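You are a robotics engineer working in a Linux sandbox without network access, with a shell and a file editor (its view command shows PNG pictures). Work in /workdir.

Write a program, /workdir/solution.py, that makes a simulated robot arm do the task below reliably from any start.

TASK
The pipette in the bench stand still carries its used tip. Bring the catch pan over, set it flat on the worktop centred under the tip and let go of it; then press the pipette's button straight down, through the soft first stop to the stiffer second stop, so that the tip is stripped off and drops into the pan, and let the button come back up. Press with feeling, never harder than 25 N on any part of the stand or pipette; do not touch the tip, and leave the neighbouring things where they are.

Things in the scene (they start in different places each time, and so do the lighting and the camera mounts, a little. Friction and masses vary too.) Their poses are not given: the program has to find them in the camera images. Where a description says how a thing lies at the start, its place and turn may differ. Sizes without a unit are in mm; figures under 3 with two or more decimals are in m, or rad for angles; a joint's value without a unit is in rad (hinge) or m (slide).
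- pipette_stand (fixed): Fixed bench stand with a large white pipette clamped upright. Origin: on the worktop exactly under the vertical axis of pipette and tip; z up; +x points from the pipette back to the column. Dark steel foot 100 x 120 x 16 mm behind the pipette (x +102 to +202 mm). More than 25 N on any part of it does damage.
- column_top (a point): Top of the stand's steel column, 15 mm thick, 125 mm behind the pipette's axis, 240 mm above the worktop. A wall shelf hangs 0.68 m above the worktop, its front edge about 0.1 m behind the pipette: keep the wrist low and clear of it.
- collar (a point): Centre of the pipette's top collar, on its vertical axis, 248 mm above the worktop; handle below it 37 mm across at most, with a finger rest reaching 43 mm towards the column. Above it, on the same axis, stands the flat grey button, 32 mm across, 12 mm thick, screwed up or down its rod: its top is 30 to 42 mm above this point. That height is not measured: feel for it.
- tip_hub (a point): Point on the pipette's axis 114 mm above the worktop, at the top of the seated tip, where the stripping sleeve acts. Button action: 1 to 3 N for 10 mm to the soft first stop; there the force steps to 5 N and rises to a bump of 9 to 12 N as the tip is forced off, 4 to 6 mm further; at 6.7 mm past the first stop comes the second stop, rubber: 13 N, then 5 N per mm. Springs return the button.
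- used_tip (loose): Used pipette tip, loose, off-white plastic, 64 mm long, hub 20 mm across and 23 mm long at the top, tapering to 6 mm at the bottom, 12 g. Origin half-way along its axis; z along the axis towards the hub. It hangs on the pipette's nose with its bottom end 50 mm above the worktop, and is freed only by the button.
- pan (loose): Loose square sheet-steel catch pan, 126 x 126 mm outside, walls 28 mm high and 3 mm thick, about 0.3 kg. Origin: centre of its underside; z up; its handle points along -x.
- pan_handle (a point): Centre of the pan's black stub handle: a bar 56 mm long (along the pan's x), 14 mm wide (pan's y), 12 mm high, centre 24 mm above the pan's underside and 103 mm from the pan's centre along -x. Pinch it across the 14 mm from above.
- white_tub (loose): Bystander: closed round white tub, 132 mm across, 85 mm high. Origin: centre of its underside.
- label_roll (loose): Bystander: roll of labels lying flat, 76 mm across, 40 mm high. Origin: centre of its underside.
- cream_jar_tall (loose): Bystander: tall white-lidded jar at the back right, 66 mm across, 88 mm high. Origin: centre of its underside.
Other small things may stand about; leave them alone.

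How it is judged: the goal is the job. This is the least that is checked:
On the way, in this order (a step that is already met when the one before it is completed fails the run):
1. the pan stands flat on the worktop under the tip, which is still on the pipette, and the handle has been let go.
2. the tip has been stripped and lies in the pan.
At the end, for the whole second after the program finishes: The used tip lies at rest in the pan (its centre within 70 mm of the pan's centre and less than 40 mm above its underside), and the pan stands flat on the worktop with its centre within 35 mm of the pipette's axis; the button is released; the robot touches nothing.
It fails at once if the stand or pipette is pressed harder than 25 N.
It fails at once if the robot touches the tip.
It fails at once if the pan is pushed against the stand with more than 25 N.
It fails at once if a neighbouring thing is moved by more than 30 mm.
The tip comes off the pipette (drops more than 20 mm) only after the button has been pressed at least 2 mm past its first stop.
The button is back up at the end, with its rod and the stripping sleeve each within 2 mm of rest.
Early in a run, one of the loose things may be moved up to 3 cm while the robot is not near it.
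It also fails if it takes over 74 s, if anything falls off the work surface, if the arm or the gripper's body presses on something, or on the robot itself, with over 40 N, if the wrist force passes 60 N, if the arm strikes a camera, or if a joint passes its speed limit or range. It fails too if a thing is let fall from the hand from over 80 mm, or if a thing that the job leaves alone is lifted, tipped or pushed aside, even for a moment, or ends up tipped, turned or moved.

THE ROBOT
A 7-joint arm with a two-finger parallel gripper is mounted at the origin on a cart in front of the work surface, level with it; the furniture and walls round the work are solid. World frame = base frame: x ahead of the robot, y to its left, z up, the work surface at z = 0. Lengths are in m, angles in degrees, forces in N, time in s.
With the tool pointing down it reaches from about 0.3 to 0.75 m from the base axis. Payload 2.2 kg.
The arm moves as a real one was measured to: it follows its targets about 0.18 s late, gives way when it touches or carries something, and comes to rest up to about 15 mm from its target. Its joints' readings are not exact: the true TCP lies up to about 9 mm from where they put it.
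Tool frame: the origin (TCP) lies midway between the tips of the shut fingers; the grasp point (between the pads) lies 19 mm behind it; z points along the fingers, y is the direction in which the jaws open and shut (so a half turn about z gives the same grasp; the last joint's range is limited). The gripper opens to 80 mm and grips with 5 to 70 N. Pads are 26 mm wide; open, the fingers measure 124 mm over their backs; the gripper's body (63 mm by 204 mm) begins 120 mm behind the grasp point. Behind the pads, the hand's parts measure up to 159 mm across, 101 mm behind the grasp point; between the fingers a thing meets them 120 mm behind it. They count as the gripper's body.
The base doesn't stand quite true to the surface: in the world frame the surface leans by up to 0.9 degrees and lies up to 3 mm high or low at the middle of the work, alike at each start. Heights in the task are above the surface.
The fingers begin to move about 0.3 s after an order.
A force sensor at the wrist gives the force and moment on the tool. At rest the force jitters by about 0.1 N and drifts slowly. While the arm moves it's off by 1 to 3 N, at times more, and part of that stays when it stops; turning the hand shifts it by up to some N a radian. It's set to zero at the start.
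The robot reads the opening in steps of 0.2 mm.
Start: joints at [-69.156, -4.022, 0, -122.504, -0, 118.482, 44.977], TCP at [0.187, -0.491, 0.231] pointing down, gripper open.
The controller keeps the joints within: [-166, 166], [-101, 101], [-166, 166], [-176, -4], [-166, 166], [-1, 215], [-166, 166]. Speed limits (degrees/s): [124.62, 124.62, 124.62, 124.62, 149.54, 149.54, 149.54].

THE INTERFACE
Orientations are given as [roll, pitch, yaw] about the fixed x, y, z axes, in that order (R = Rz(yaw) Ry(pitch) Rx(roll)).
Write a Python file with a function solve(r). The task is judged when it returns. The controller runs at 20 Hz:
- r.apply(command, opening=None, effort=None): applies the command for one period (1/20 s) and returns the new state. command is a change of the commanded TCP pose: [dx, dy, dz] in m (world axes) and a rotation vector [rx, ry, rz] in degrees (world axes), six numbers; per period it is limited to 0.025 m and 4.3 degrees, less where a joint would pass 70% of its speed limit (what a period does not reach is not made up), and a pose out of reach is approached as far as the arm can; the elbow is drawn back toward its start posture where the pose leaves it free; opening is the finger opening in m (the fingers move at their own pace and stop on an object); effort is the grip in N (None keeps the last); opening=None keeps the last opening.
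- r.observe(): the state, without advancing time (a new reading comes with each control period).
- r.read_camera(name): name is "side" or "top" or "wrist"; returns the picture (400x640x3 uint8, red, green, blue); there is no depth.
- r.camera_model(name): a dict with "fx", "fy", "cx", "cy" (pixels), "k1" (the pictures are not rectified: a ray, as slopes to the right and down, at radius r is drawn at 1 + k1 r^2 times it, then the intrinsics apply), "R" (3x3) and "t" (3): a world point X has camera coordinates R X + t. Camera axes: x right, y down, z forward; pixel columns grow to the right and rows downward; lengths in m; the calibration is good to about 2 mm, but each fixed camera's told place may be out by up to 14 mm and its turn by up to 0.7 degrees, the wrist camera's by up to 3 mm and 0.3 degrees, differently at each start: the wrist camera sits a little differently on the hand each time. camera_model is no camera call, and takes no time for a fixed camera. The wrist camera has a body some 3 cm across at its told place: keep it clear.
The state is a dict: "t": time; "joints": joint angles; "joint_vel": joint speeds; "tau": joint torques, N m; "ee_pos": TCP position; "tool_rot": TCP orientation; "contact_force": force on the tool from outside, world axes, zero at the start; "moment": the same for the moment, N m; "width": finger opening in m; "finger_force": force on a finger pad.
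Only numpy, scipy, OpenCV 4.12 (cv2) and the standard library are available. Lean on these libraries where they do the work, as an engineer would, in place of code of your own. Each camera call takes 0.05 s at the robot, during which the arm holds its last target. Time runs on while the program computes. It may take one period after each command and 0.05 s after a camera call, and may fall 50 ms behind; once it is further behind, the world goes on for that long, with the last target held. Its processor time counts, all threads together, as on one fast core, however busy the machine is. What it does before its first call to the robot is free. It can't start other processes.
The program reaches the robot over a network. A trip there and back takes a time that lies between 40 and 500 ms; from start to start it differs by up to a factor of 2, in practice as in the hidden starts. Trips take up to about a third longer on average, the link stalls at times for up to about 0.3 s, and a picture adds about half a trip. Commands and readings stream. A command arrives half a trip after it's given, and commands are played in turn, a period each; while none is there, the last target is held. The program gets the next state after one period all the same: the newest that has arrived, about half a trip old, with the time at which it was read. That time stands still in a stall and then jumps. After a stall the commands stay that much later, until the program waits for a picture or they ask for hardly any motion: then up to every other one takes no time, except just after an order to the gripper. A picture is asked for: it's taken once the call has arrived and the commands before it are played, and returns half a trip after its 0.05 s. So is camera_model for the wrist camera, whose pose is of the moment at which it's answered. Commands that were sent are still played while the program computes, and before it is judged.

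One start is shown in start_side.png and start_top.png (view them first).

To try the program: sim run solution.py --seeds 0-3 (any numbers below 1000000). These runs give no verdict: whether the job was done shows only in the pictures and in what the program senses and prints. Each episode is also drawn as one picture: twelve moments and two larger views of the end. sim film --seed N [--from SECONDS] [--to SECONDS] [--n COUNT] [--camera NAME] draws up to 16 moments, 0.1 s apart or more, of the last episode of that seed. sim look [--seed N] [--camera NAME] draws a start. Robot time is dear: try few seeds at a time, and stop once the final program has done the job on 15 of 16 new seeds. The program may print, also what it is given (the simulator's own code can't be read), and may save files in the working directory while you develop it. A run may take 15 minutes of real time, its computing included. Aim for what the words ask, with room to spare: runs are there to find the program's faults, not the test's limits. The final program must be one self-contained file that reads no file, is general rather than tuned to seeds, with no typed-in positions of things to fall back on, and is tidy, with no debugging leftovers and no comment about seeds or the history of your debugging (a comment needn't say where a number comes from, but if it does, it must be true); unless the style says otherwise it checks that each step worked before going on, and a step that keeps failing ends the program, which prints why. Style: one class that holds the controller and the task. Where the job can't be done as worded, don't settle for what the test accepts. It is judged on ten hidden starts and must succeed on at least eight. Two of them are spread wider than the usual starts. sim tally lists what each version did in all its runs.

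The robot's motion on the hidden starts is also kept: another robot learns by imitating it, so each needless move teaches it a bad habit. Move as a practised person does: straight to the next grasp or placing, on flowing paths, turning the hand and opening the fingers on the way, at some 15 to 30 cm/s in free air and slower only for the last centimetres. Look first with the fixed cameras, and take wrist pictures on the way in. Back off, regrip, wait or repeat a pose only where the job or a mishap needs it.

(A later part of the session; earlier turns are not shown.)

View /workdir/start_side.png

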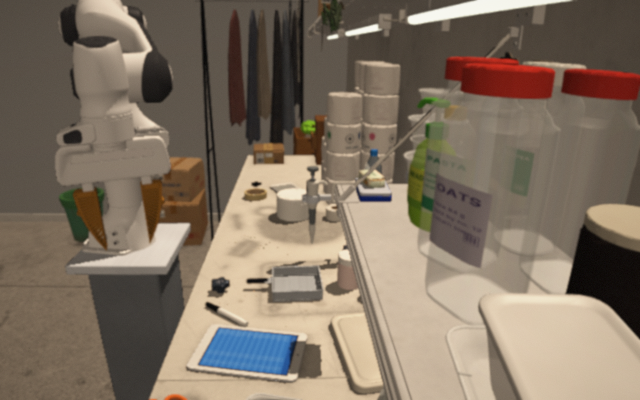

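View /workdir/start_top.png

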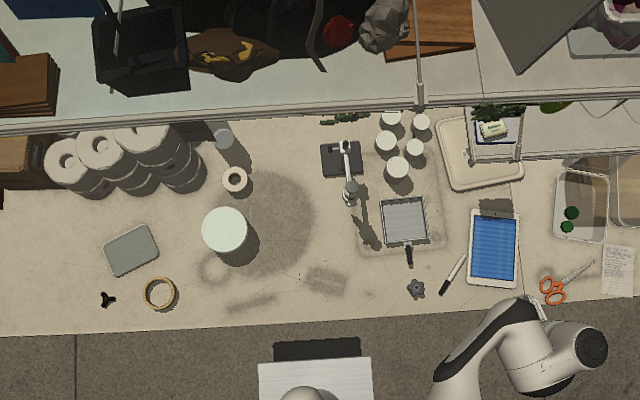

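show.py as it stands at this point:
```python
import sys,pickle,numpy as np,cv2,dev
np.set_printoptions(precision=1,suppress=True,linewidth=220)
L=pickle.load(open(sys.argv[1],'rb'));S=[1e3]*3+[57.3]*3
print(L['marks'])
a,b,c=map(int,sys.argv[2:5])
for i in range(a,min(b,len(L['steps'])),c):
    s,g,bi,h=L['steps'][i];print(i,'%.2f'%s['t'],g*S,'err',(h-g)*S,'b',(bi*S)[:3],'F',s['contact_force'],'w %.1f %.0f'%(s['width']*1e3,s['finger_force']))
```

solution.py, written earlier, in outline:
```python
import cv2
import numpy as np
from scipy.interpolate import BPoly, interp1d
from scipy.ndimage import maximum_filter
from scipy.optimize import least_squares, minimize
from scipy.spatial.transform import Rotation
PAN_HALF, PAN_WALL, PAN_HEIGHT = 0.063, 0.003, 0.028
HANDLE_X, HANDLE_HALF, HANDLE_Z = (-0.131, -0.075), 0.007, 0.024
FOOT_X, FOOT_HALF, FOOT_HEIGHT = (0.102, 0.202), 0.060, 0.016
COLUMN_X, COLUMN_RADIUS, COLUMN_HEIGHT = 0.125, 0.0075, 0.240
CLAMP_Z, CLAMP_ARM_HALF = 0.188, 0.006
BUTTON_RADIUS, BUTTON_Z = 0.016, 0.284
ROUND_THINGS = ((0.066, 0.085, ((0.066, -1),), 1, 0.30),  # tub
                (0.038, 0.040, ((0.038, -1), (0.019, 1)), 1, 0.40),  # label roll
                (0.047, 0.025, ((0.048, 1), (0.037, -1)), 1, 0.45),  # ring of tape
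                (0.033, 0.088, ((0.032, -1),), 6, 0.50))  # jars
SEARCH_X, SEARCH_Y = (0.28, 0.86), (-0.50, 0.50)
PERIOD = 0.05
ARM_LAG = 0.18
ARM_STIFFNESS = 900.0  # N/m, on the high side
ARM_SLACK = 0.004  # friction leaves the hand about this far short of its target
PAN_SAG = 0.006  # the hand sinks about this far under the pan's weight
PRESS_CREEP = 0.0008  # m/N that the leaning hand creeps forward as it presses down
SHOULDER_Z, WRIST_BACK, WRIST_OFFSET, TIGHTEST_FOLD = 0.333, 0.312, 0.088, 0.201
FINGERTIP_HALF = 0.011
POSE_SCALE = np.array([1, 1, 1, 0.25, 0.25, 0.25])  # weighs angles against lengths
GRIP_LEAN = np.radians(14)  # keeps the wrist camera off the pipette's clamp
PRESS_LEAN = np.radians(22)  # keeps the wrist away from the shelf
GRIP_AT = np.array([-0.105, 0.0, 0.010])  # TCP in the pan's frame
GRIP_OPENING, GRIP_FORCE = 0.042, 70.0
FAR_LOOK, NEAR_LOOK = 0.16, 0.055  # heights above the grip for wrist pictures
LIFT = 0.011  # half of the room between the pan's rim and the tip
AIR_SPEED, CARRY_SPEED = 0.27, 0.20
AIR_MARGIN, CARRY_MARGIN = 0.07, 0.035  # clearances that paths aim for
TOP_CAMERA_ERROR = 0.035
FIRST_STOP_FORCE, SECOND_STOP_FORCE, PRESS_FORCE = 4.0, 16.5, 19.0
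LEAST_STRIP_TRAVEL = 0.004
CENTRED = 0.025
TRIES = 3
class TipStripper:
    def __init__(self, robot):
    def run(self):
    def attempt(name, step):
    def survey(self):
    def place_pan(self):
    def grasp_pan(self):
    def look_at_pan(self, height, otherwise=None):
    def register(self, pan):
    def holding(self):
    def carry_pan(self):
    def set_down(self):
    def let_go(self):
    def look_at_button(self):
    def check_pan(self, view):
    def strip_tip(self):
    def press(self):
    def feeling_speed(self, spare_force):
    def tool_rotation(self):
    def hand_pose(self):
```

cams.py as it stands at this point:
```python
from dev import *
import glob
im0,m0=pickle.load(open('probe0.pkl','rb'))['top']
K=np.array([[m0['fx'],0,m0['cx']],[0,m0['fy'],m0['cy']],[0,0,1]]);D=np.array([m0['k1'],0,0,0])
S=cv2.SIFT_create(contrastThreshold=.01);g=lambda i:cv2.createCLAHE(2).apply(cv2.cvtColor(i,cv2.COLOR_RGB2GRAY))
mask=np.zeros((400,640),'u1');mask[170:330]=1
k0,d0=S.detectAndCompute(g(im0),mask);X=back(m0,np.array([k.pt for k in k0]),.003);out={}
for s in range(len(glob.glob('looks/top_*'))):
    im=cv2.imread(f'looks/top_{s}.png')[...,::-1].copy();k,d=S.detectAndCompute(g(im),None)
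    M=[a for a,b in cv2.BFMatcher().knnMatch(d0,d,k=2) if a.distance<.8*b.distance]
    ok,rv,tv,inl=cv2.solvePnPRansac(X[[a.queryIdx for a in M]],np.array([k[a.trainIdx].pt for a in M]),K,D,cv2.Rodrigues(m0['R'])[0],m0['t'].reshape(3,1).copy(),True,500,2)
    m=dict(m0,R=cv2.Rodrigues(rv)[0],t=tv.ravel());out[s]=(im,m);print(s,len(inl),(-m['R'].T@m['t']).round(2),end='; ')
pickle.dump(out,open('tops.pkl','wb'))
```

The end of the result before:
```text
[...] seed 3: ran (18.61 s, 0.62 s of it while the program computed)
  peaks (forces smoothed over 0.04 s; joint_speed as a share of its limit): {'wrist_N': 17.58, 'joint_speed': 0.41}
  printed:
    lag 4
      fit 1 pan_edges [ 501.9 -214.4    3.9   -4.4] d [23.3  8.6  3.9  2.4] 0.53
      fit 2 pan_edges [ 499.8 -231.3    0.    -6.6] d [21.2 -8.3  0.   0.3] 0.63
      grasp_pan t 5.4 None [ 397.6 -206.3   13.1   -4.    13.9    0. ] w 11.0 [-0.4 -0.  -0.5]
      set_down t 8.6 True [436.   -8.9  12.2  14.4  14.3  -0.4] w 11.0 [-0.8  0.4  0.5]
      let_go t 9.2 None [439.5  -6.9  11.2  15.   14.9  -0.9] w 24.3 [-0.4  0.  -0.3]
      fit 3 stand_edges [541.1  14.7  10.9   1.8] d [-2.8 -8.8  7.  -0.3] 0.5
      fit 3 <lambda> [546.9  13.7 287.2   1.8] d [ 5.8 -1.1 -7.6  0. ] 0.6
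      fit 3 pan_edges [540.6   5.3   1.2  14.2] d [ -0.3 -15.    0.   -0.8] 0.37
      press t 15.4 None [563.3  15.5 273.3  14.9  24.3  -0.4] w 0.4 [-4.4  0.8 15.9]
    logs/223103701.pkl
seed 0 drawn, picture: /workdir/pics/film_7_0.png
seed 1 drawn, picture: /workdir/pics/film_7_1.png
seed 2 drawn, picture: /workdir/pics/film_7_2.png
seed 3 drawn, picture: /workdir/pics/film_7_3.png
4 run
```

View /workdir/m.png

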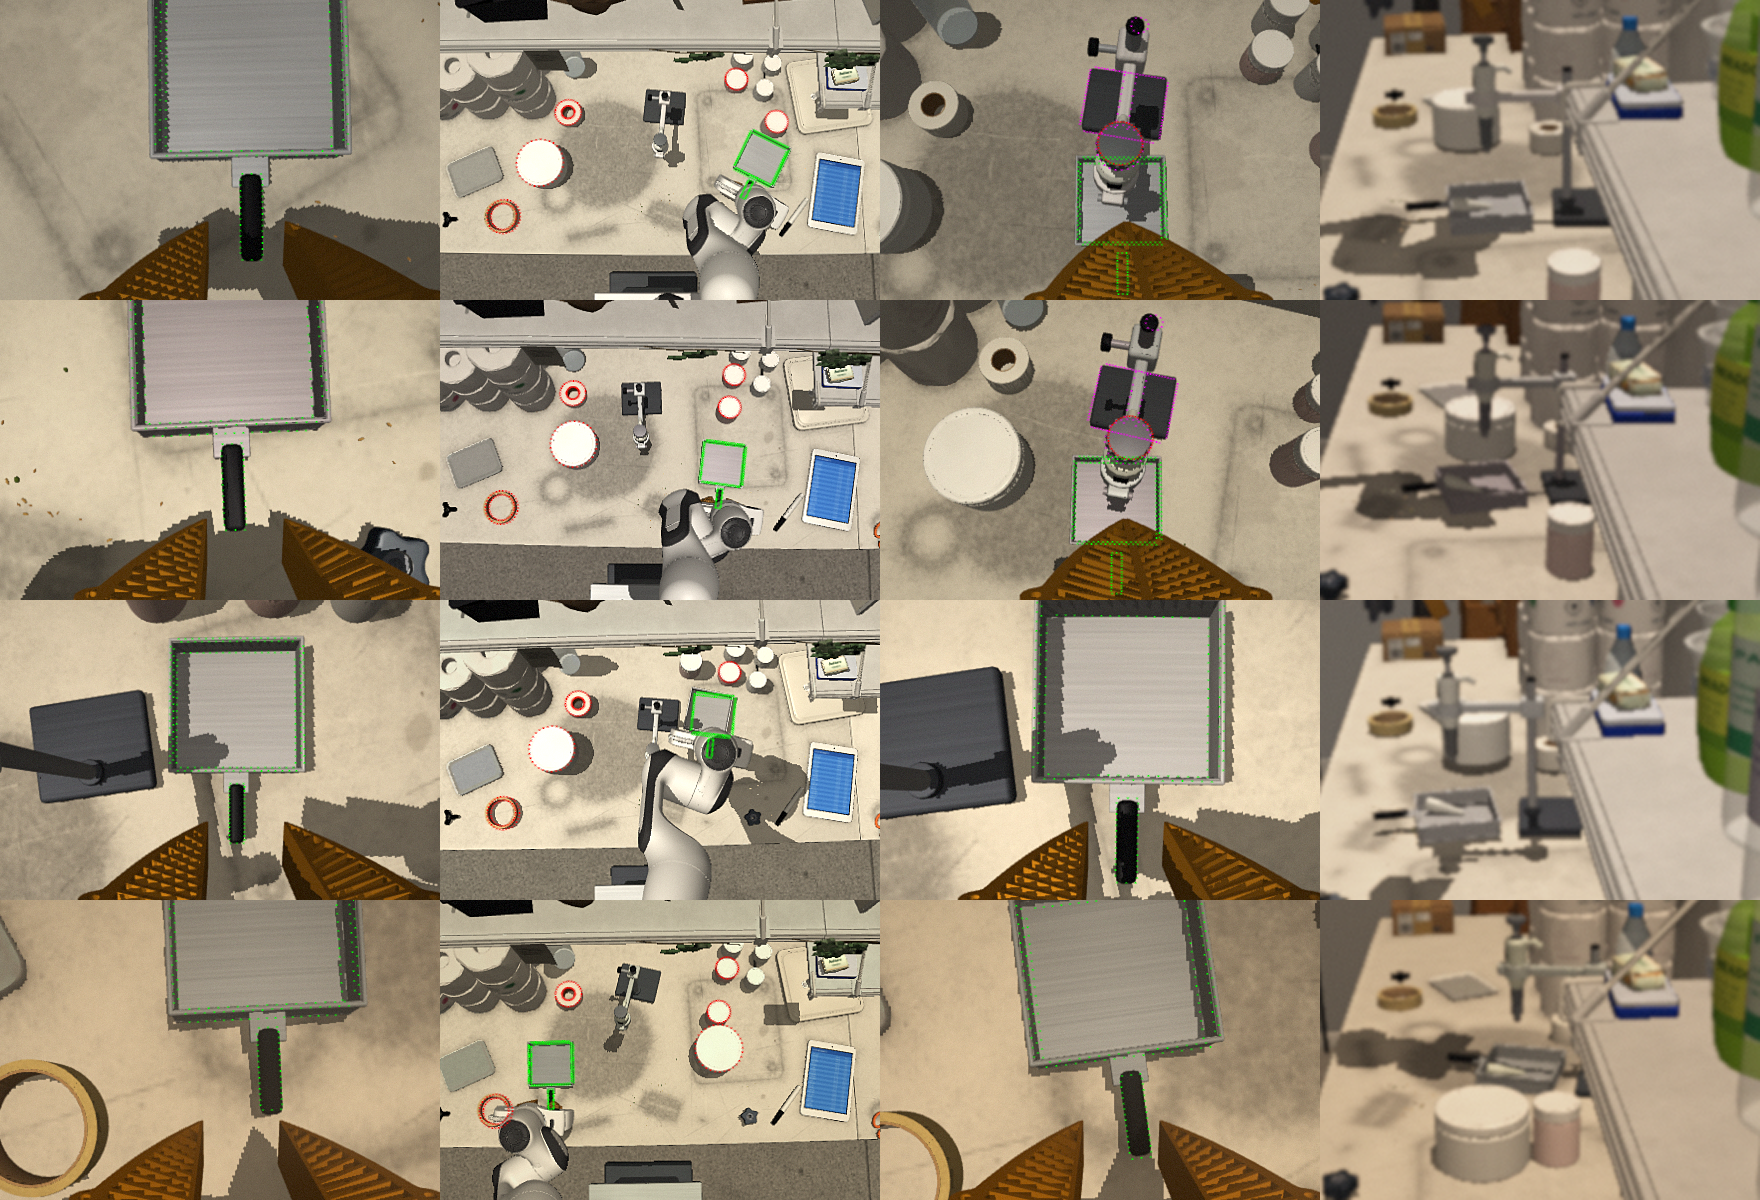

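```bash
cd /workdir; python3 show.py logs/223109516.pkl 30 130 4 | cut -c1-200; python3 -c "
import pickle,numpy as np,cv2,dev
np.set_printoptions(precision=0,suppress=True,linewidth=200)
L=pickle.load(open('logs/223109516.pkl','rb'))
for i in range(20,130,6):print(i,L['steps'][i][0]['joints'],L['steps'][i][0]['joint_vel'])
I=[]
for f,i in (('223102586',3),('223103701',3),('223108686',5)):
    L=pickle.load(open('logs/%s.pkl'%f,'rb'));im,cam=L['views'][i];S=4.5
    o=cv2.resize(np.clip(im[:270,270:410,::-1]*1.5,0,255).astype('u1'),None,fx=S,fy=S,interpolation=cv2.INTER_CUBIC)
    for k,n,g,p,sc,X in L['fits']:
        if k==i:
            for q in dev.proj(cam,X):cv2.circle(o,tuple(np.rint(((q-[270,0]+.5)*S-.5)*16).astype(int)),24,{'pan_edges':(0,255,0),'stand_edges':(255,0,255)}.get(n,(0,0,255)),-1,cv2.LINE_AA,4)
    I.append(o)
cv2.imwrite('m.png',np.hstack(I))"
```

View /workdir/m.png

```text
[('follow', 0, 77), ('look', 77, 80), ('follow', 80, 111), ('let_go', 122, 134), ('grasp_pan', 0, 134), ('follow', 134, 151), ('look', 151, 154), ('follow', 154, 182), ('grasp_pan', 134, 192), ('follo
30 2.27 [ 277.3 -173.4  189.   -39.9    6.3    0. ] err [-15.  -52.4   7.7  -5.6  -1.9  -0.2] b [-6.  -0.1 -0.4] F [1.  0.3 0.6] w 42.1 0
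34 2.47 [ 289.4 -125.3  182.2  -35.3    7.2    0. ] err [-14.6 -51.8   8.1  -4.6  -1.7   0. ] b [-5.6 -0.2 -0.5] F [0.5 0.  0. ] w 42.1 0
38 2.67 [300.7 -77.1 174.7 -30.8   8.2   0. ] err [-14.1 -51.1   8.7  -3.7  -1.4   0.2] b [-5.   0.1 -0.8] F [0.4 0.7 1.2] w 42.1 0
42 2.87 [311.2 -28.7 166.2 -26.4   9.1   0. ] err [-13.1 -49.9   9.6  -3.6  -1.1   0.2] b [-4.3  0.3 -1.1] F [ 0.5  1.4 -0. ] w 42.1 0
46 3.06 [320.7  20.  156.5 -22.1  10.    0. ] err [-12.1 -51.1  11.1  -3.8  -0.7   0.1] b [-3.7  0.4 -1.4] F [ 0.2  0.2 -0.4] w 42.1 0
50 3.27 [329.   68.8 145.3 -18.   10.9   0. ] err [-10.8 -51.3  15.1  -3.8   0.4  -0. ] b [-3.1  0.5 -2.2] F [ 0.3  1.1 -0.3] w 42.1 0
54 3.47 [335.9 117.8 132.3 -14.1  11.7   0. ] err [-11.  -56.9  16.9  -3.8   1.4  -0.4] b [-2.5  0.6 -3.2] F [0.3 1.  0.5] w 42.1 0
58 3.67 [341.3 166.9 117.2 -10.6  12.4   0. ] err [-10.5 -63.8  16.9  -3.6   1.7  -0.9] b [-1.5  1.  -2.7] F [-0.4  1.  -0.4] w 42.1 0
62 3.86 [344.8 215.8  99.8  -7.4  13.1   0. ] err [ -7.4 -67.3  20.5  -3.3   1.4  -1.1] b [-0.9  1.5 -2.1] F [ 0.2  0.9 -0.2] w 42.1 0
66 4.07 [346.3 260.4  81.5  -4.8  13.6   0. ] err [ -6.8 -56.9  20.2  -2.9   0.7  -0.3] b [ 0.2  1.7 -1.5] F [0.5 2.1 0.5] w 42.1 0
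70 4.27 [346.3 287.7  68.9  -3.5  13.9   0. ] err [ -5.  -42.   12.7  -1.6   0.5  -0.9] b [ 1.5  2.2 -0.3] F [0.8 1.4 0.2] w 42.1 0
74 4.47 [346.2 295.7  65.1  -3.1  14.    0. ] err [ -3.3 -19.5   1.4  -0.6  -0.   -0.7] b [2.5 3.  1.5] F [ 0.2  2.  -0.4] w 42.1 0
78 4.67 [346.2 295.9  65.   -3.1  14.    0. ] err [-0.2 -4.9 -2.  -0.7 -0.7  0.4] b [2.6 3.2 2.1] F [ 0.6  1.3 -0.2] w 42.1 0
82 5.05 [347.8 294.9  62.4  -3.8  13.1   0.8] err [-1.5  1.8  0.2 -0.2 -0.1  0.1] b [2.2 3.3 4.3] F [0.1 1.2 0.2] w 42.1 0
86 5.25 [355.7 290.7  58.   -3.2  13.3   0.7] err [-6.6  4.   4.4 -0.5  0.2 -0.1] b [2.1 3.1 4.2] F [-0.3  1.8 -0.2] w 42.1 0
90 5.45 [368.9 283.7  50.2  -2.2  13.6   0.4] err [-9.7  1.7  9.4 -0.7  0.5 -0.6] b [2.1 3.7 3.3] F [0.2 1.3 0.4] w 42.1 0
94 5.65 [381.2 277.2  39.8  -1.3  13.9   0.1] err [-13.3  -2.8   9.   -0.8  -0.1  -1. ] b [2.8 6.  2.7] F [ 0.5  1.1 -0.7] w 42.1 0
98 5.85 [386.5 274.4  23.5  -0.9  14.    0. ] err [-13.3   4.1  19.3  -2.3  -1.    1.1] b [3.7 7.  3.5] F [0.4 0.9 0.2] w 42.1 0
102 6.04 [387.  274.1   9.6  -0.9  14.    0. ] err [-13.1  13.9  27.1  -2.8  -1.8   3.3] b [5.7 3.7 4.9] F [0.5 0.5 2.1] w 42.1 1
106 6.25 [387.  274.1   3.1  -0.9  14.    0. ] err [-13.5  14.2  22.1  -2.1  -1.6   3. ] b [8.4 1.4 6.6] F [-1.   2.   3.8] w 42.1 2
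110 6.45 [387.  274.1   2.2  -0.9  14.    0. ] err [-10.8  11.1  16.4  -1.5  -1.    2.2] b [8.7 0.9 5.7] F [-2.4  0.5 10.4] w 42.1 6
114 6.87 [387.  274.1   2.2  -0.9  14.    0. ] err [-7.1 11.2 16.5 -1.2 -0.8  2.3] b [8.8 0.3 4.8] F [-1.2  0.2  8.7] w 38.0 4
118 7.07 [387.  274.1   2.2  -0.9  14.    0. ] err [-4.8  8.6 16.  -1.3 -0.7  2.2] b [8.8 0.3 4.8] F [-0.7 -0.7  9.1] w 18.9 4
122 7.27 [387.  274.1   2.2  -0.9  14.    0. ] err [-3.1  7.6 15.9 -1.4 -0.6  2.2] b [8.8 0.3 4.8] F [-1.2 -0.2  8.6] w 1.5 4
126 7.46 [387.  274.1   2.2  -0.9  14.    0. ] err [-2.9  7.5 15.8 -1.4 -0.7  2.4] b [8.8 0.3 4.8] F [-1.4 -0.2  9.1] w 0.4 4
20 [ -61.  -23.    5. -145.    1.  124.   45.] [ 18. -37.   7. -38.   8.   7.  -1.]
26 [ -55.  -33.    8. -155.    4.  125.   45.] [ 25. -33.   8. -30.  11.   3.  -0.]
32 [ -47.  -43.   11. -163.    8.  125.   45.] [ 29. -29.  13. -23.  16.  -0.   0.]
38 [ -38.  -50.   16. -168.   14.  125.   45.] [ 33. -20.  20. -15.  20.   1.  10.]
44 [ -27.  -54.   22. -172.   20.  127.   49.] [34. -6. 26. -7. 22.  9. 16.]
50 [ -18.  -54.   31. -173.   26.  131.   55.] [28.  5. 28. -0. 19. 16. 17.]
56 [ -11.  -50.   39. -172.   31.  137.   59.] [15. 26. 30.  6. 12. 27. 15.]
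62 [  -9.  -40.   49. -168.   33.  145.   64.] [-0. 38. 33. 18.  0. 27. 20.]
68 [ -13.  -28.   61. -162.   29.  154.   72.] [-29.  39.  45.  20. -36.  26.  39.]
74 [ -24.  -18.   74. -157.   16.  159.   84.] [-33.  25.  31.  12. -36.  11.  30.]
80 [ -28.  -13.   76. -155.    8.  161.   90.] [-0.  2. -0.  0. -4.  0.  4.]
86 [ -29.  -12.   76. -155.    5.  161.   92.] [ -6.   5.  -0.   0. -24.   3.  12.]
92 [ -36.   -9.   79. -155.   -7.  163.   97.] [-60.  18.  42.   2. -51.   6.  25.]
98 [ -59.   -6.   99. -154.  -10.  165.   98.] [-78.  -0.  81.   2.  40.  13. -30.]
104 [ -75.   -8.  118. -154.    5.  169.   87.] [-28. -14.  37.   1.  33.   9. -24.]
110 [ -79.  -12.  123. -154.   10.  170.   83.] [-3. -5.  4.  3. 10.  3. -9.]
116 [ -80.  -12.  124. -153.   13.  171.   80.] [-1. -2. -0.  0.  5.  1. -5.]
122 [ -80.  -13.  124. -153.   15.  171.   78.] [-0. -1.  0.  1.  5. -0. -5.]
128 [ -80.  -13.  124. -153.   16.  171.   77.] [ 1. -1. -0.  0.  5. -0. -4.]
```

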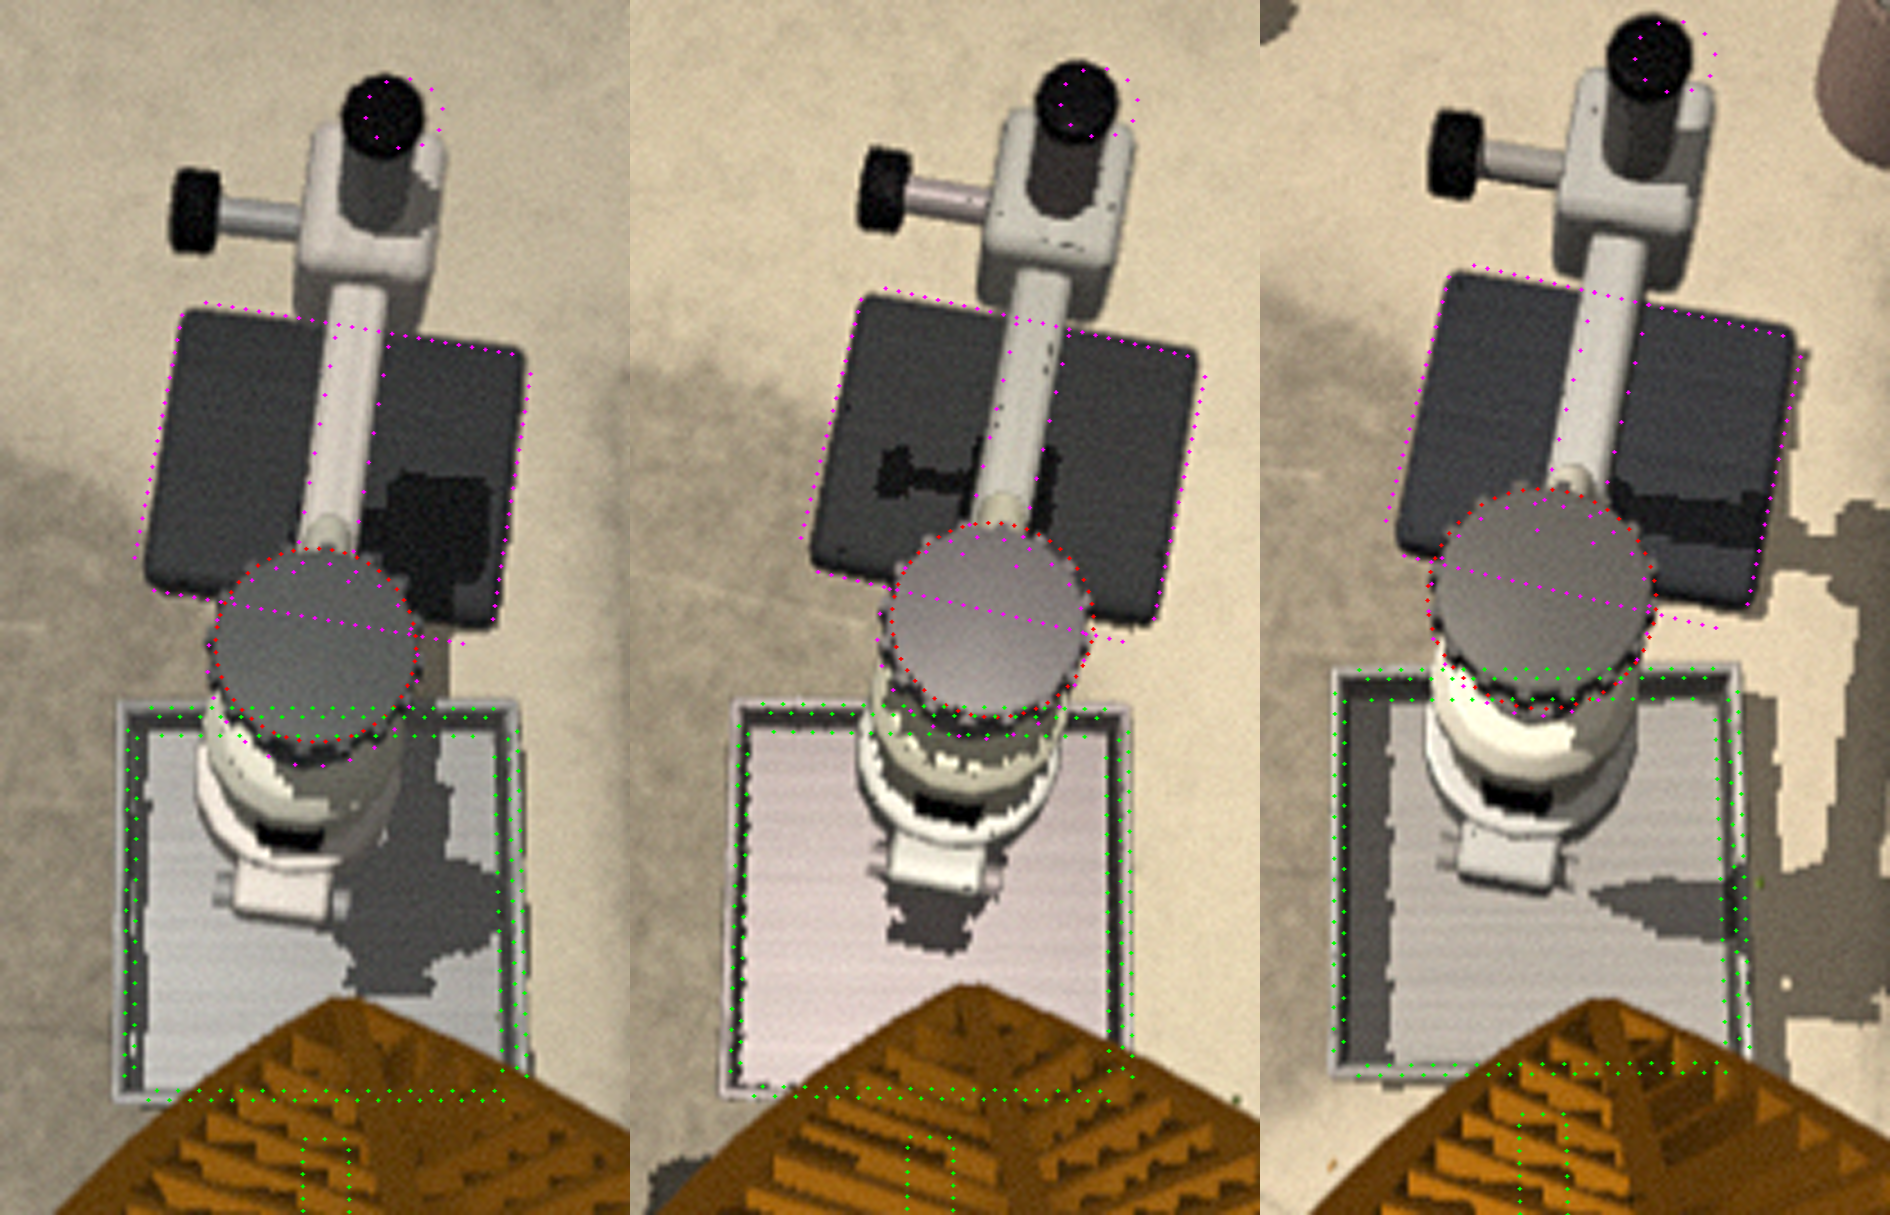

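```bash
cd /workdir; cat > ik.py <<'E'
import pickle,numpy as np,glob
from scipy.spatial.transform import Rotation as Ro
np.set_printoptions(precision=1,suppress=True,linewidth=200)
DH=[(0,.333,0),(0,0,-1),(0,.316,1),(.0825,0,1),(-.0825,.384,-1),(0,0,1),(.088,.3123,1)]
def fk(q):
    p=np.zeros(3);R=np.eye(3);P=[];Z=[]
    for (a,d,al),th in zip(DH,q):
        ca,sa=(1,0) if al==0 else (0,al);c,s=np.cos(th),np.sin(th)
        p=p+R[:,0]*a;R=R@np.array([[c,-s,0],[ca*s,ca*c,-sa],[sa*s,sa*c,ca]]);p=p+R[:,2]*d;P.append(p);Z.append(R[:,2])
    Z=np.array(Z);return p,R@Ro.from_euler('z',-np.pi/4).as_matrix(),np.vstack([np.cross(Z,p-np.array(P)).T,Z.T])
Q0=np.radians([-69.156,-4.022,0,-122.504,0,118.482,44.977])
def sim(poses,k,w=np.ones(7),q=Q0):
    out=[]
    for c in poses:
        Rt=Ro.from_euler('xyz',[np.pi+c[5],-c[4],c[3]]).as_matrix()
        for it in range(2):
            p,R,J=fk(q);Jp=np.linalg.pinv(J)
            q=q+Jp@np.r_[c[:3]-p,Ro.from_matrix(Rt@R.T).as_rotvec()]+(it==0)*k*(np.eye(7)-Jp@J)@(w*(Q0-q))
        out.append(q)
    return np.array(out)
if __name__=='__main__':
  for f in sorted(glob.glob('logs/*')):
    L=pickle.load(open(f,'rb'));C=[g+b for s,g,b,h in L['steps']];Q=np.array([s['joints'] for s,g,b,h in L['steps']]);print(f,Q[::40,:3].round().tolist())
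    for nm,w in(('all',np.ones(7)),('q3',np.eye(7)[2])):
      print(nm,[(k,np.sqrt(((np.degrees(sim(C,k,w))[:-4]-Q[4:])**2).mean()).round(1)) for k in (0,.005,.01,.02,.05,.1)])
E
OPENBLAS_NUM_THREADS=1 python3 ik.py; python3 show.py logs/223103701.pkl 85 330 4 | cut -c1-250
```

```text
logs/223102586.pkl [[-69.0, -4.0, 0.0], [-45.0, 0.0, 12.0], [-39.0, 13.0, 6.0], [-24.0, 1.0, 19.0], [-19.0, 4.0, 17.0], [-14.0, -36.0, 7.0], [-9.0, -18.0, 5.0], [-6.0, -18.0, 2.0]]
all [(0, np.float64(12.1)), (0.005, np.float64(11.8)), (0.01, np.float64(11.4)), (0.02, np.float64(10.8)), (0.05, np.float64(10.3)), (0.1, np.float64(10.2))]
q3 [(0, np.float64(12.1)), (0.005, np.float64(8.1)), (0.01, np.float64(5.3)), (0.02, np.float64(2.2)), (0.05, np.float64(3.7)), (0.1, np.float64(5.3))]
logs/223103701.pkl [[-69.0, -4.0, 0.0], [-38.0, -16.0, 4.0], [-28.0, 4.0, 4.0], [-14.0, 0.0, 13.0], [-9.0, 4.0, 14.0], [-8.0, -35.0, 5.0], [-4.0, -17.0, 3.0], [-1.0, -16.0, 0.0]]
all [(0, np.float64(6.9)), (0.005, np.float64(9.8)), (0.01, np.float64(11.0)), (0.02, np.float64(11.8)), (0.05, np.float64(12.5)), (0.1, np.float64(13.0))]
q3 [(0, np.float64(6.9)), (0.005, np.float64(4.7)), (0.01, np.float64(3.3)), (0.02, np.float64(2.0)), (0.05, np.float64(2.6)), (0.1, np.float64(3.4))]
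logs/223108686.pkl [[-69.0, -4.0, 0.0], [-42.0, -16.0, 13.0], [-26.0, 11.0, 9.0], [-22.0, 17.0, 4.0], [-15.0, -7.0, 17.0], [-5.0, 0.0, 12.0], [-17.0, -45.0, 9.0], [-9.0, -28.0, 5.0], [-6.0, -28.0, 2.0]]
all [(0, np.float64(14.2)), (0.005, np.float64(11.8)), (0.01, np.float64(10.6)), (0.02, np.float64(9.4)), (0.05, np.float64(8.6)), (0.1, np.float64(8.4))]
q3 [(0, np.float64(14.2)), (0.005, np.float64(9.7)), (0.01, np.float64(6.6)), (0.02, np.float64(3.3)), (0.05, np.float64(3.2)), (0.1, np.float64(4.5))]
logs/223109516.pkl [[-69.0, -4.0, -0.0], [-34.0, -52.0, 18.0], [-28.0, -13.0, 76.0], [-80.0, -13.0, 124.0], [-44.0, -14.0, 86.0], [-80.0, -14.0, 122.0], [-103.0, -18.0, 124.0], [-54.0, -28.0, 67.0], [-32.0, -14.0, 37.0], [-14.0, -9.0, 21.0], [-4.0, -10.0, 11.0]]
all [(0, np.float64(13.4)), (0.005, np.float64(12.6)), (0.01, np.float64(11.6)), (0.02, np.float64(10.3)), (0.05, np.float64(10.7)), (0.1, np.float64(12.2))]
q3 [(0, np.float64(13.4)), (0.005, np.float64(12.7)), (0.01, np.float64(12.9)), (0.02, np.float64(40.0)), (0.05, np.float64(45.6)), (0.1, np.float64(47.2))]
[('follow', 0, 47), ('look', 47, 50), ('follow', 50, 76), ('grasp_pan', 0, 86), ('follow', 86, 128), ('set_down', 128, 149), ('let_go', 149, 161), ('follow', 161, 195), ('look', 195, 198), ('follow', 198, 224), ('press', 224, 282), ('follow', 282, 31
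85 5.40 [ 397.2 -206.3   13.9   -4.4   14.     0. ] err [ 0.4 -0.  -0.8  0.4 -0.1  0. ] b [ 5.9 -5.6  1.1] F [-0.4 -0.6 -1.3] w 11.0 70
89 5.61 [ 397.2 -206.3   19.4   -4.4   14.     0. ] err [ 0.4 -0.1 -6.3  0.4 -0.1 -0. ] b [ 5.7 -5.6  6.1] F [-0.9 -0.2 -1.4] w 11.0 70
93 5.81 [ 397.5 -205.2   24.9   -4.3   14.     0. ] err [ 2.  -2.9 -8.8  1.2 -0.2 -0.5] b [ 5.3 -5.2  6. ] F [-0.4 -0.1 -3.1] w 11.0 70
97 6.01 [ 400.9 -189.9   24.9   -2.8   14.     0. ] err [  0.9 -17.4  -2.9  -0.3  -0.2  -0.3] b [ 4.1 -4.9  6.2] F [-0.6 -0.  -3.1] w 11.0 70
101 6.21 [ 408.1 -156.7   24.9    0.4   14.     0. ] err [ -2.8 -40.2  -3.1  -2.5  -0.3  -0.1] b [ 2.7 -4.2  7. ] F [-1.  -1.9 -2.8] w 11.0 70
105 6.41 [ 415.7 -120.6   24.9    4.    14.     0. ] err [ -3.6 -42.7  -5.7  -3.1  -0.7   0.5] b [ 1.3 -3.6  8.5] F [ 0.6  0.4 -4. ] w 11.0 70
109 6.61 [423.4 -84.5  24.9   7.5  14.    0. ] err [ -4.2 -38.1  -4.8  -3.3  -0.8   0.8] b [ 0.2 -3.3 10. ] F [ 0.   0.2 -2.7] w 11.0 70
113 6.81 [431.  -50.   24.9  10.9  14.    0. ] err [ -5.6 -35.1  -2.4  -3.4  -0.5   0.7] b [-0.5 -3.2 10.8] F [-0.2  0.  -3.3] w 11.0 70
117 7.01 [437.3 -23.7  24.9  13.5  14.    0. ] err [ -5.9 -26.2  -0.6  -3.1  -0.2   0.7] b [-0.7 -3.4 11. ] F [ 0.3  0.  -3.7] w 11.0 70
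121 7.21 [440.9  -9.3  24.9  14.9  14.    0. ] err [ -4.8 -13.5   0.6  -1.9  -0.    0.5] b [-0.5 -3.7 10.9] F [-0.2  0.8 -3.5] w 11.0 70
125 7.32 [441.9  -5.2  24.9  15.3  14.    0. ] err [-4.4 -8.4  1.1 -1.3 -0.   0.4] b [-0.1 -4.  10.7] F [-0.7  0.4 -3.4] w 11.0 70
129 7.61 [442.   -5.1  22.4  15.3  14.    0. ] err [-2.9  0.2  4.3 -0.2  0.   0.1] b [ 0.7 -4.4 10.4] F [-0.4 -0.1 -3.4] w 11.0 70
133 7.81 [442.   -5.1  17.4  15.3  14.    0. ] err [-2.2  1.3  9.7 -0.   0.1 -0. ] b [ 1.2 -4.6 10.4] F [-0.7 -0.3 -3.2] w 11.0 70
137 8.01 [442.   -5.1  12.7  15.3  14.    0. ] err [-2.   0.3 12.2 -0.3  0.2 -0.2] b [ 1.6 -4.7 10.4] F [-0.5 -0.2 -3.1] w 11.0 70
141 8.21 [442.   -5.1   8.2  15.3  14.    0. ] err [-3.9 -0.4 10.6 -1.   0.2 -0.1] b [ 2.4 -4.6 10.4] F [-0.9 -0.4 -3.8] w 11.0 70
145 8.41 [442.   -5.1   3.7  15.3  14.    0. ] err [-6.1 -1.9  9.9 -1.1  0.1 -0.1] b [ 3.8 -4.2 10.4] F [-0.3 -0.3 -2.6] w 11.0 70
149 8.61 [442.   -5.1   0.7  15.3  14.    0. ] err [-5.8 -3.9 11.4 -0.8  0.4 -0.5] b [ 4.7 -3.5 10.4] F [-1.2  0.1  0.5] w 11.0 70
153 8.81 [442.   -5.1   0.7  15.3  14.    0. ] err [-4.5 -3.5 11.  -0.5  0.8 -0.7] b [ 4.7 -3.5 10.4] F [-1.5 -0.6  1.9] w 11.0 70
157 9.01 [442.   -5.1   0.7  15.3  14.    0. ] err [-2.9 -2.7 10.9 -0.4  0.9 -0.8] b [ 4.7 -3.5 10.4] F [-1.4 -0.4  2.3] w 12.2 13
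161 9.20 [442.   -5.1   1.1  15.3  14.    0. ] err [-2.5 -1.5  9.7 -0.2  0.9 -0.9] b [ 5.  -3.4  4. ] F [-0.6 -0.1 -0.5] w 28.4 0
165 9.41 [442.   -5.   16.6  15.3  14.    0. ] err [-2.8 -1.1 -7.3 -0.2  0.8 -0.9] b [ 5.7 -3.1  3.5] F [-0.6  0.  -0.1] w 41.7 0
169 9.61 [442.7  -4.8  61.5  15.3  14.2   0. ] err [ -0.9  -2.9 -51.6   0.5   0.7  -1.1] b [ 6.1 -2.6  3.2] F [-1.1 -0.3 -0.9] w 42.1 0
173 9.81 [444.7  -4.3 115.4  15.3  14.6   0. ] err [  5.3  -4.9 -84.5   1.3  -0.1  -0.9] b [ 4.3 -1.3  3.2] F [-0.4 -0.4 -1.8] w 42.1 0
177 10.01 [447.8  -3.3 169.2  15.3  15.4   0. ] err [  9.7  -0.5 -87.1   1.2  -0.4  -0.2] b [ 0.7 -1.4  3.2] F [-0.3 -0.3 -1.3] w 42.1 0
181 10.21 [452.4  -2.  222.8  15.3  16.4   0. ] err [  6.2   2.4 -80.8   0.9  -0.6   0.2] b [-2.6 -2.6  3.3] F [-0.2  0.  -0.2] w 28.8 0
185 10.41 [459.2  -0.  275.9  15.3  18.    0. ] err [ -2.3   1.3 -78.1   0.6  -1.3   0.2] b [-4.5 -3.7  3.4] F [-0.9 -0.3 -1.1] w 8.8 0
189 10.61 [468.9   2.8 318.   15.3  20.3   0. ] err [-10.9  -1.4 -66.4   0.4  -2.4  -0. ] b [-5.  -4.3  3.6] F [-0.6 -0.9 -0.8] w 0.4 0
193 10.81 [476.2   5.  327.8  15.3  22.    0. ] err [-12.2  -3.8 -25.7   0.1  -2.2  -0.3] b [-5.  -4.3  3.7] F [-0.9  0.7  0. ] w 0.4 0
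197 11.01 [476.3   5.  327.9  15.3  22.    0. ] err [-4.  -4.4  2.  -0.1 -0.3 -0.5] b [-4.9 -4.2  3.7] F [ 0.2 -0.   0.5] w 0.4 0
201 11.41 [477.7   2.4 331.8  15.1  21.9  -0.3] err [-4.6 -0.3  0.2 -0.  -0.   0. ] b [-1.7 -0.9 -0.2] F [-0.5  0.  -0.6] w 0.4 0
205 11.61 [496.6   5.8 331.4  15.1  21.9  -0.3] err [-23.   -2.8  -0.6  -0.   -0.2   0. ] b [-1.5 -1.1 -0.1] F [-1.  -0.  -0.5] w 0.4 0
209 11.81 [523.   10.4 330.5  15.1  22.   -0.1] err [-36.9  -4.4  -0.2   0.   -0.1  -0. ] b [-1.4 -1.7  0.3] F [-1.7  0.1 -1. ] w 0.4 0
213 12.01 [548.7  14.9 326.5  15.1  22.   -0. ] err [-38.3  -4.8   3.1   0.    0.   -0. ] b [-1.3 -2.2  0.6] F [-0.4 -0.1 -0.8] w 0.4 0
217 12.21 [556.7  16.3 311.2  15.1  22.   -0. ] err [-20.5  -2.3  13.2   0.   -0.1   0.2] b [-0.9 -2.4  1.6] F [-0.4 -0.   1. ] w 0.4 0
221 12.41 [556.7  16.3 305.5  15.1  22.   -0. ] err [-7.6 -1.   1.8 -0.1 -0.5  0.4] b [ 1.5 -2.2  2.8] F [ 0.2 -0.2 -0.8] w 0.4 0
225 12.61 [556.7  16.3 302.9  15.1  22.    0. ] err [-4.  -1.1 -2.  -0.1 -0.6  0.4] b [ 2.8 -1.8  3.2] F [-0.3  0.1 -0.9] w 0.4 0
229 12.81 [556.7  16.3 297.9  15.1  22.    0. ] err [-2.6 -0.5  3.8 -0.  -0.4  0.3] b [ 3.4 -1.7  3.2] F [-0.6  0.   0. ] w 0.4 0
233 13.00 [556.7  16.3 292.9  15.1  22.    0. ] err [-1.  -0.2  6.9 -0.  -0.3  0.3] b [ 3.7 -1.7  3.2] F [-0.6  0.  -0.4] w 0.4 0
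237 13.21 [556.7  16.3 287.9  15.1  22.    0. ] err [ 1.3 -0.2  7.4 -0.  -0.4  0.3] b [ 3.4 -1.6  3.2] F [-0.7  0.2 -0.1] w 0.4 0
241 13.41 [556.7  16.3 282.9  15.1  22.    0. ] err [ 2.5 -0.1  9.1 -0.  -0.3  0.4] b [ 2.4 -1.7  3.2] F [-1.2 -0.3  1.2] w 0.4 1
245 13.61 [556.7  16.3 277.9  15.1  22.    0. ] err [ 2.2 -0.1 11.2 -0.1 -0.2  0.4] b [ 1.7 -1.9  3.2] F [-1.  -0.   1.1] w 0.4 1
249 13.81 [556.7  16.3 272.9  15.1  22.    0. ] err [ 2.1 -0.1 12.7 -0.1 -0.   0.3] b [ 1.3 -1.9  3.2] F [-1.2 -0.2  2.3] w 0.4 1
253 14.01 [556.7  16.3 267.9  15.1  22.    0. ] err [ 2.5 -0.1 14.7 -0.1  0.2  0.3] b [ 0.8 -2.   3.2] F [-2.1  0.2  4.8] w 0.4 2
257 14.21 [556.7  16.3 262.9  15.1  22.    0. ] err [ 2.5 -0.1 18.  -0.2  0.3  0.2] b [-0.8 -2.4  3.2] F [-2.2  0.2  5.4] w 0.4 3
261 14.41 [556.7  16.3 257.9  15.1  22.    0. ] err [ 3.   0.  21.3 -0.2  0.6  0.2] b [-1.9 -2.7  3.2] F [-3.5  0.1  8.4] w 0.4 4
265 14.61 [556.7  16.3 252.9  15.1  22.    0. ] err [ 3.2 -0.  25.2 -0.2  0.8  0.1] b [-4.  -3.3  3.2] F [-4.4  0.5 10.1] w 0.4 5
269 14.81 [556.7  16.3 247.9  15.1  22.    0. ] err [ 3.6 -0.3 27.  -0.2  1.2 -0. ] b [-4.7 -3.5  3.2] F [-3.4  0.4 10.9] w 0.4 5
273 15.01 [556.7  16.3 243.3  15.1  22.    0. ] err [ 5.3 -0.8 31.4 -0.3  1.8 -0.2] b [-5.6 -3.7  3.2] F [-1.9  0.3 11.5] w 0.4 6
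277 15.21 [556.7  16.3 239.7  15.1  22.    0. ] err [ 6.2 -0.9 34.1 -0.3  2.1 -0.4] b [-6.6 -4.   3.2] F [-3.6  0.8 14.4] w 0.4 7
281 15.40 [556.7  16.3 238.   15.1  22.    0. ] err [ 6.5 -0.9 35.4 -0.3  2.3 -0.4] b [-8.4 -4.5  3.2] F [-4.5  0.9 16. ] w 0.4 8
285 15.61 [556.7  16.3 240.7  15.1  22.    0. ] err [ 6.6 -0.9 32.5 -0.3  2.4 -0.4] b [-8.4 -4.5  3.2] F [-4.8  1.1 16.5] w 0.4 8
289 15.81 [556.7  16.3 252.1  15.1  22.    0. ] err [ 6.6 -0.9 22.6 -0.3  2.5 -0.4] b [-8.4 -4.5  3.2] F [-3.8  0.8 12.2] w 0.4 6
293 16.01 [556.7  16.3 268.   15.1  22.    0. ] err [ 4.8 -1.   8.  -0.2  2.4 -0.4] b [-8.4 -4.5  3.2] F [1.4 0.8 6.1] w 0.4 3
297 16.21 [556.7  16.3 284.   15.1  22.    0. ] err [ 4.3 -1.  -0.4  0.   2.3 -0.5] b [-8.4 -4.5  3.2] F [2.1 0.1 3. ] w 0.4 1
301 16.41 [556.7  16.3 300.   15.1  22.    0. ] err [-0.3 -1.8 -8.9  0.1  1.4 -0.3] b [-8.4 -4.5  3.2] F [-0.3 -0.4  1. ] w 0.4 1
305 16.60 [556.7  16.3 315.9  15.1  22.    0. ] err [ -4.6  -1.8 -15.4   0.1   0.6  -0.1] b [-8.4 -4.5  3.2] F [-0.9  0.3 -0.8] w 0.4 0
309 16.81 [556.7  16.3 327.5  15.1  22.    0. ] err [ -5.9  -1.4 -12.4   0.1   0.4   0. ] b [-8.4 -4.5  3.2] F [-0.6  0.  -0.9] w 0.4 0
313 17.01 [556.7  16.3 330.3  15.1  22.    0. ] err [-6.  -1.4 -2.4  0.1  0.4  0. ] b [-8.4 -4.5  3.2] F [-0.4  0.   0.3] w 0.4 0
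```

```bash
cd /workdir; cat > t4.py <<'E'
import solution as S,pickle,sys,ik,numpy as np,cv2,os
from solution import *
cv2.setNumThreads(1)
T=pickle.load(open('tops.pkl','rb'));P=pickle.load(open('probe0.pkl','rb'))
class R:
    def __init__(s,k):s.k=k
    def camera_model(s,n):return T[s.k][1] if n=='top' else P[n][1]
    def read_camera(s,n):return T[s.k][0]
    def observe(s):return P['s']
if not os.path.exists('scenes.pkl'):
    sc={}
    for s in T:
        j=TipStripper(R(s))
        try:j.survey();sc[s]=(j.pan,j.stand,j.things)
        except RuntimeError:pass
    pickle.dump(sc,open('scenes.pkl','wb'))
sc=pickle.load(open('scenes.pkl','rb'))
def trial(s,C=TipStripper):
    j=C(R(s));j.pan,j.stand,j.things=sc[s];j.let_go=lambda:0;G=[]
    j.step=lambda **k:G.append(j.goal.copy())
    ob=j.obstacles();a=j.plan(j.grip_pose(j.pan+[-.02,0,0,0],NEAR_LOOK));gap=j.clearance(a,ob,.042,False).min()
    j.follow(a,S.AIR_SPEED,landing=.7);G+=[G[-1]]*3;n1=len(G)
    ab=j.grip_pose(j.pan,.04);j.follow(j.curve([j.goal,ab,ab,j.grip_pose(j.pan)]),.09,landing=.7);G+=[G[-1]]*10;n2=len(G)
    j.follow(j.plan_carry(),S.CARRY_SPEED,landing=.9,lift=LIFT)
    Q=np.degrees(ik.sim(G,.025));V=np.abs(np.diff(Q,axis=0))[:,:4].max(1)*20
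    return [s,j.pan[0]*1e3,j.pan[1]*1e3,j.stand[0]*1e3,gap*1e3,n1/20,Q[:n1,1].min(),Q[n1,1],Q[n1,2],Q[n2,2],np.abs(Q[:,2]).max(),V[:n1].max(),V[n1:n2].max(),V[n2:].max(),Q[:,3].min()]
def report(C=TipStripper,full=False,side=1):
    A=np.array([trial(s,C) for s in sc if sc[s][0][1]*side>0])
    if full:print(A[np.argsort(-A[:,10])].round().astype(int)[:full])
    print('gapmin %.0f T %.1f q3max med %.0f 90%% %.0f max %.0f'%(A[:,4].min(),A[:,5].mean(),*np.percentile(A[:,10],[50,90,100])),'v90',np.percentile(A[:,11:14],90,axis=0),'vmax',A[:,11:14].max(0))
if __name__=='__main__':
    report(full=50);report(full=6,side=-1)
E
OPENBLAS_NUM_THREADS=1 python3 t4.py
```

```text
[[   4  520  344  581   38    4  -55  -12  108  127  130  216   39   19 -172]
 [  15  500  297  467   69    4  -55  -10   76  127  129   55  148   39 -171]
 [  27  536  230  499   88    4  -49   -8   76  126  129   59  176   42 -171]
 [  84  543  214  566  129    4  -48   -7   73  126  128   57  283   24 -170]
 [  50  538  338  552   34    4  -53  -18  113  125  128  204   28   30 -171]
 [  36  543  278  522   70    4  -51  -15  105  123  126  135   37   30 -170]
 [  80  493  296  512   64    4  -53  -12   82  123  126   61   92   40 -172]
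 [  52  503  251  562   92    4  -52  -13   76  122  124   55  110   26 -172]
 [  45  560  110  493   66    4  -41  -10   85  121  123   69   76   22 -166]
 [  19  559  148  579  103    4  -43  -12   94  121  123   84   54   17 -167]
 [  10  579  188  452   52    4  -46  -21  109  119  122  156   25   28 -168]
 [  33  501  253  552   82    4  -52  -14   81  120  122   59   85   37 -172]
 [  11  488  229  592  111    4  -51  -16   67  116  122   45  109   41 -172]
 [   7  569  156  490   60    4  -42  -20  106  118  121  132   29   28 -165]
 [  22  551  256  559   76    4  -49  -25  109  119  121  121   24   29 -168]
 [  92  603  100  427   43    4  -46  -25  112  118  120  201   19   38 -171]
 [  38  622  163  458   45    4  -41  -33  116  117  120  245   17   30 -163]
 [  23  485  236  511  103    4  -51  -15   58  118  119   42  175   50 -172]
 [   1  473  273  590   76    4  -53  -17   76  118  119   52   84   35 -172]
 [  86  523  169  450   60    4  -49  -16   83  117  119   62   72   47 -172]
 [  87  548  217  584  100    4  -47  -28  108  116  118  108   22   25 -167]
 [  26  502  202  542  126    4  -51  -16   69  117  118   48  102   50 -172]
 [  62  495  221  550   76    4  -54  -24   96  114  116   72   36   25 -171]
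 [  76  447  257  436   50    4  -57  -25   85  112  112   55   47   50 -172]
 [  60  484  149  512  106    4  -53  -21   67  107  107   44   70   53 -171]
 [  28  555  177  462   48    4  -47   -7   69   39   78   54  126   34 -170]
 [  91  612  198  462   50    4  -42   13   54   30   76  175   25   30 -170]
 [  24  488  252  578  116    4  -51  -13   53   45   75   42  175   14 -172]
 [  88  545  322  534   63    4  -50    8   58   33   73   93   31   20 -171]
 [  12  503  166  525  106    4  -50  -16   44   45   72   45  207   20 -172]
 [  49  486  280  597  101    4  -52  -11   56   42   72   42  108   13 -172]
 [  14  619  153  581  119    4  -36   12   52   29   70   97   24   23 -162]
 [  35  681  119  444   41    4  -41   19   42   24   64  102   18   33 -168]
 [  17  532  327  465   67    4  -51    4   58   32   64   58   34   23 -173]
 [  94  542  214  471   54    4  -44   -6   38   26   62   43   33  127 -170]
 [  16  505  208  436   48    4  -47  -13   45   39   59   41   81   20 -174]
 [  64  641   85  472   18    4  -45    7   47   25   57   66   25   35 -171]
 [  42  584  221  502   57    4  -42    3   53   29   56   46   30   33 -168]
 [  61  577  249  451   32    4  -54    3   50   28   53   55   31   27 -173]
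 [  29  595  100  528   65    4  -35   -2   51   28   52   40   33   29 -164]
 [  59  658  123  444   10    4  -26   12   39   23   51   36   17   32 -171]
 [  54  476  280  433   41    4  -50  -11   37   30   51   43   44   44 -174]
 [  51  572  190  567   71    4  -41   -3   49   28   49   41   35   12 -167]
 [  77  534  306  456   34    4  -53    0   48   28   48   51   32   23 -173]
 [  69  546  312  500   66    4  -47    3   47   28   47   44   29   30 -171]
 [  74  521  199  468   49    4  -45   -9   28   32   43   44   23   34 -173]
 [  47  540  317  550   53    4  -45    2   40   29   41   43   22   18 -169]
 [  13  586  152  489   37    4  -43   -2   40   24   40   47   30   30 -171]
 [  31  527  118  506   65    4  -41  -13   28   27   39   40   28   48 -171]
 [  18  569  183  557   56    4  -39   -4   38   25   38   40   28   19 -167]]
gapmin 10 T 3.8 q3max med 77 90% 126 max 130 v90 [153.7 145.7  48.3] vmax [244.6 282.8 126.5]
[[  37  613 -297  465  143    3   -8   11   19   20   55   25   16   51 -166]
 [  93  591 -155  509   97    3  -12    8   18   28   53   24   17   31 -158]
 [  85  623 -265  484  121    3  -10    9   20   19   52   26   16   61 -166]
 [  68  609 -186  500   88    3  -11    8   19   27   51   25   17   36 -161]
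 [  43  548 -302  531  222    3   -7    8   14   23   50   21   16   20 -156]
 [  78  657 -131  532   69    3  -15    8   25   19   50   29   18   46 -163]]
gapmin 18 T 2.6 q3max med 39 90% 50 max 55 v90 [36.4 22.3 45.8] vmax [39.6 23.3 65.9]
```

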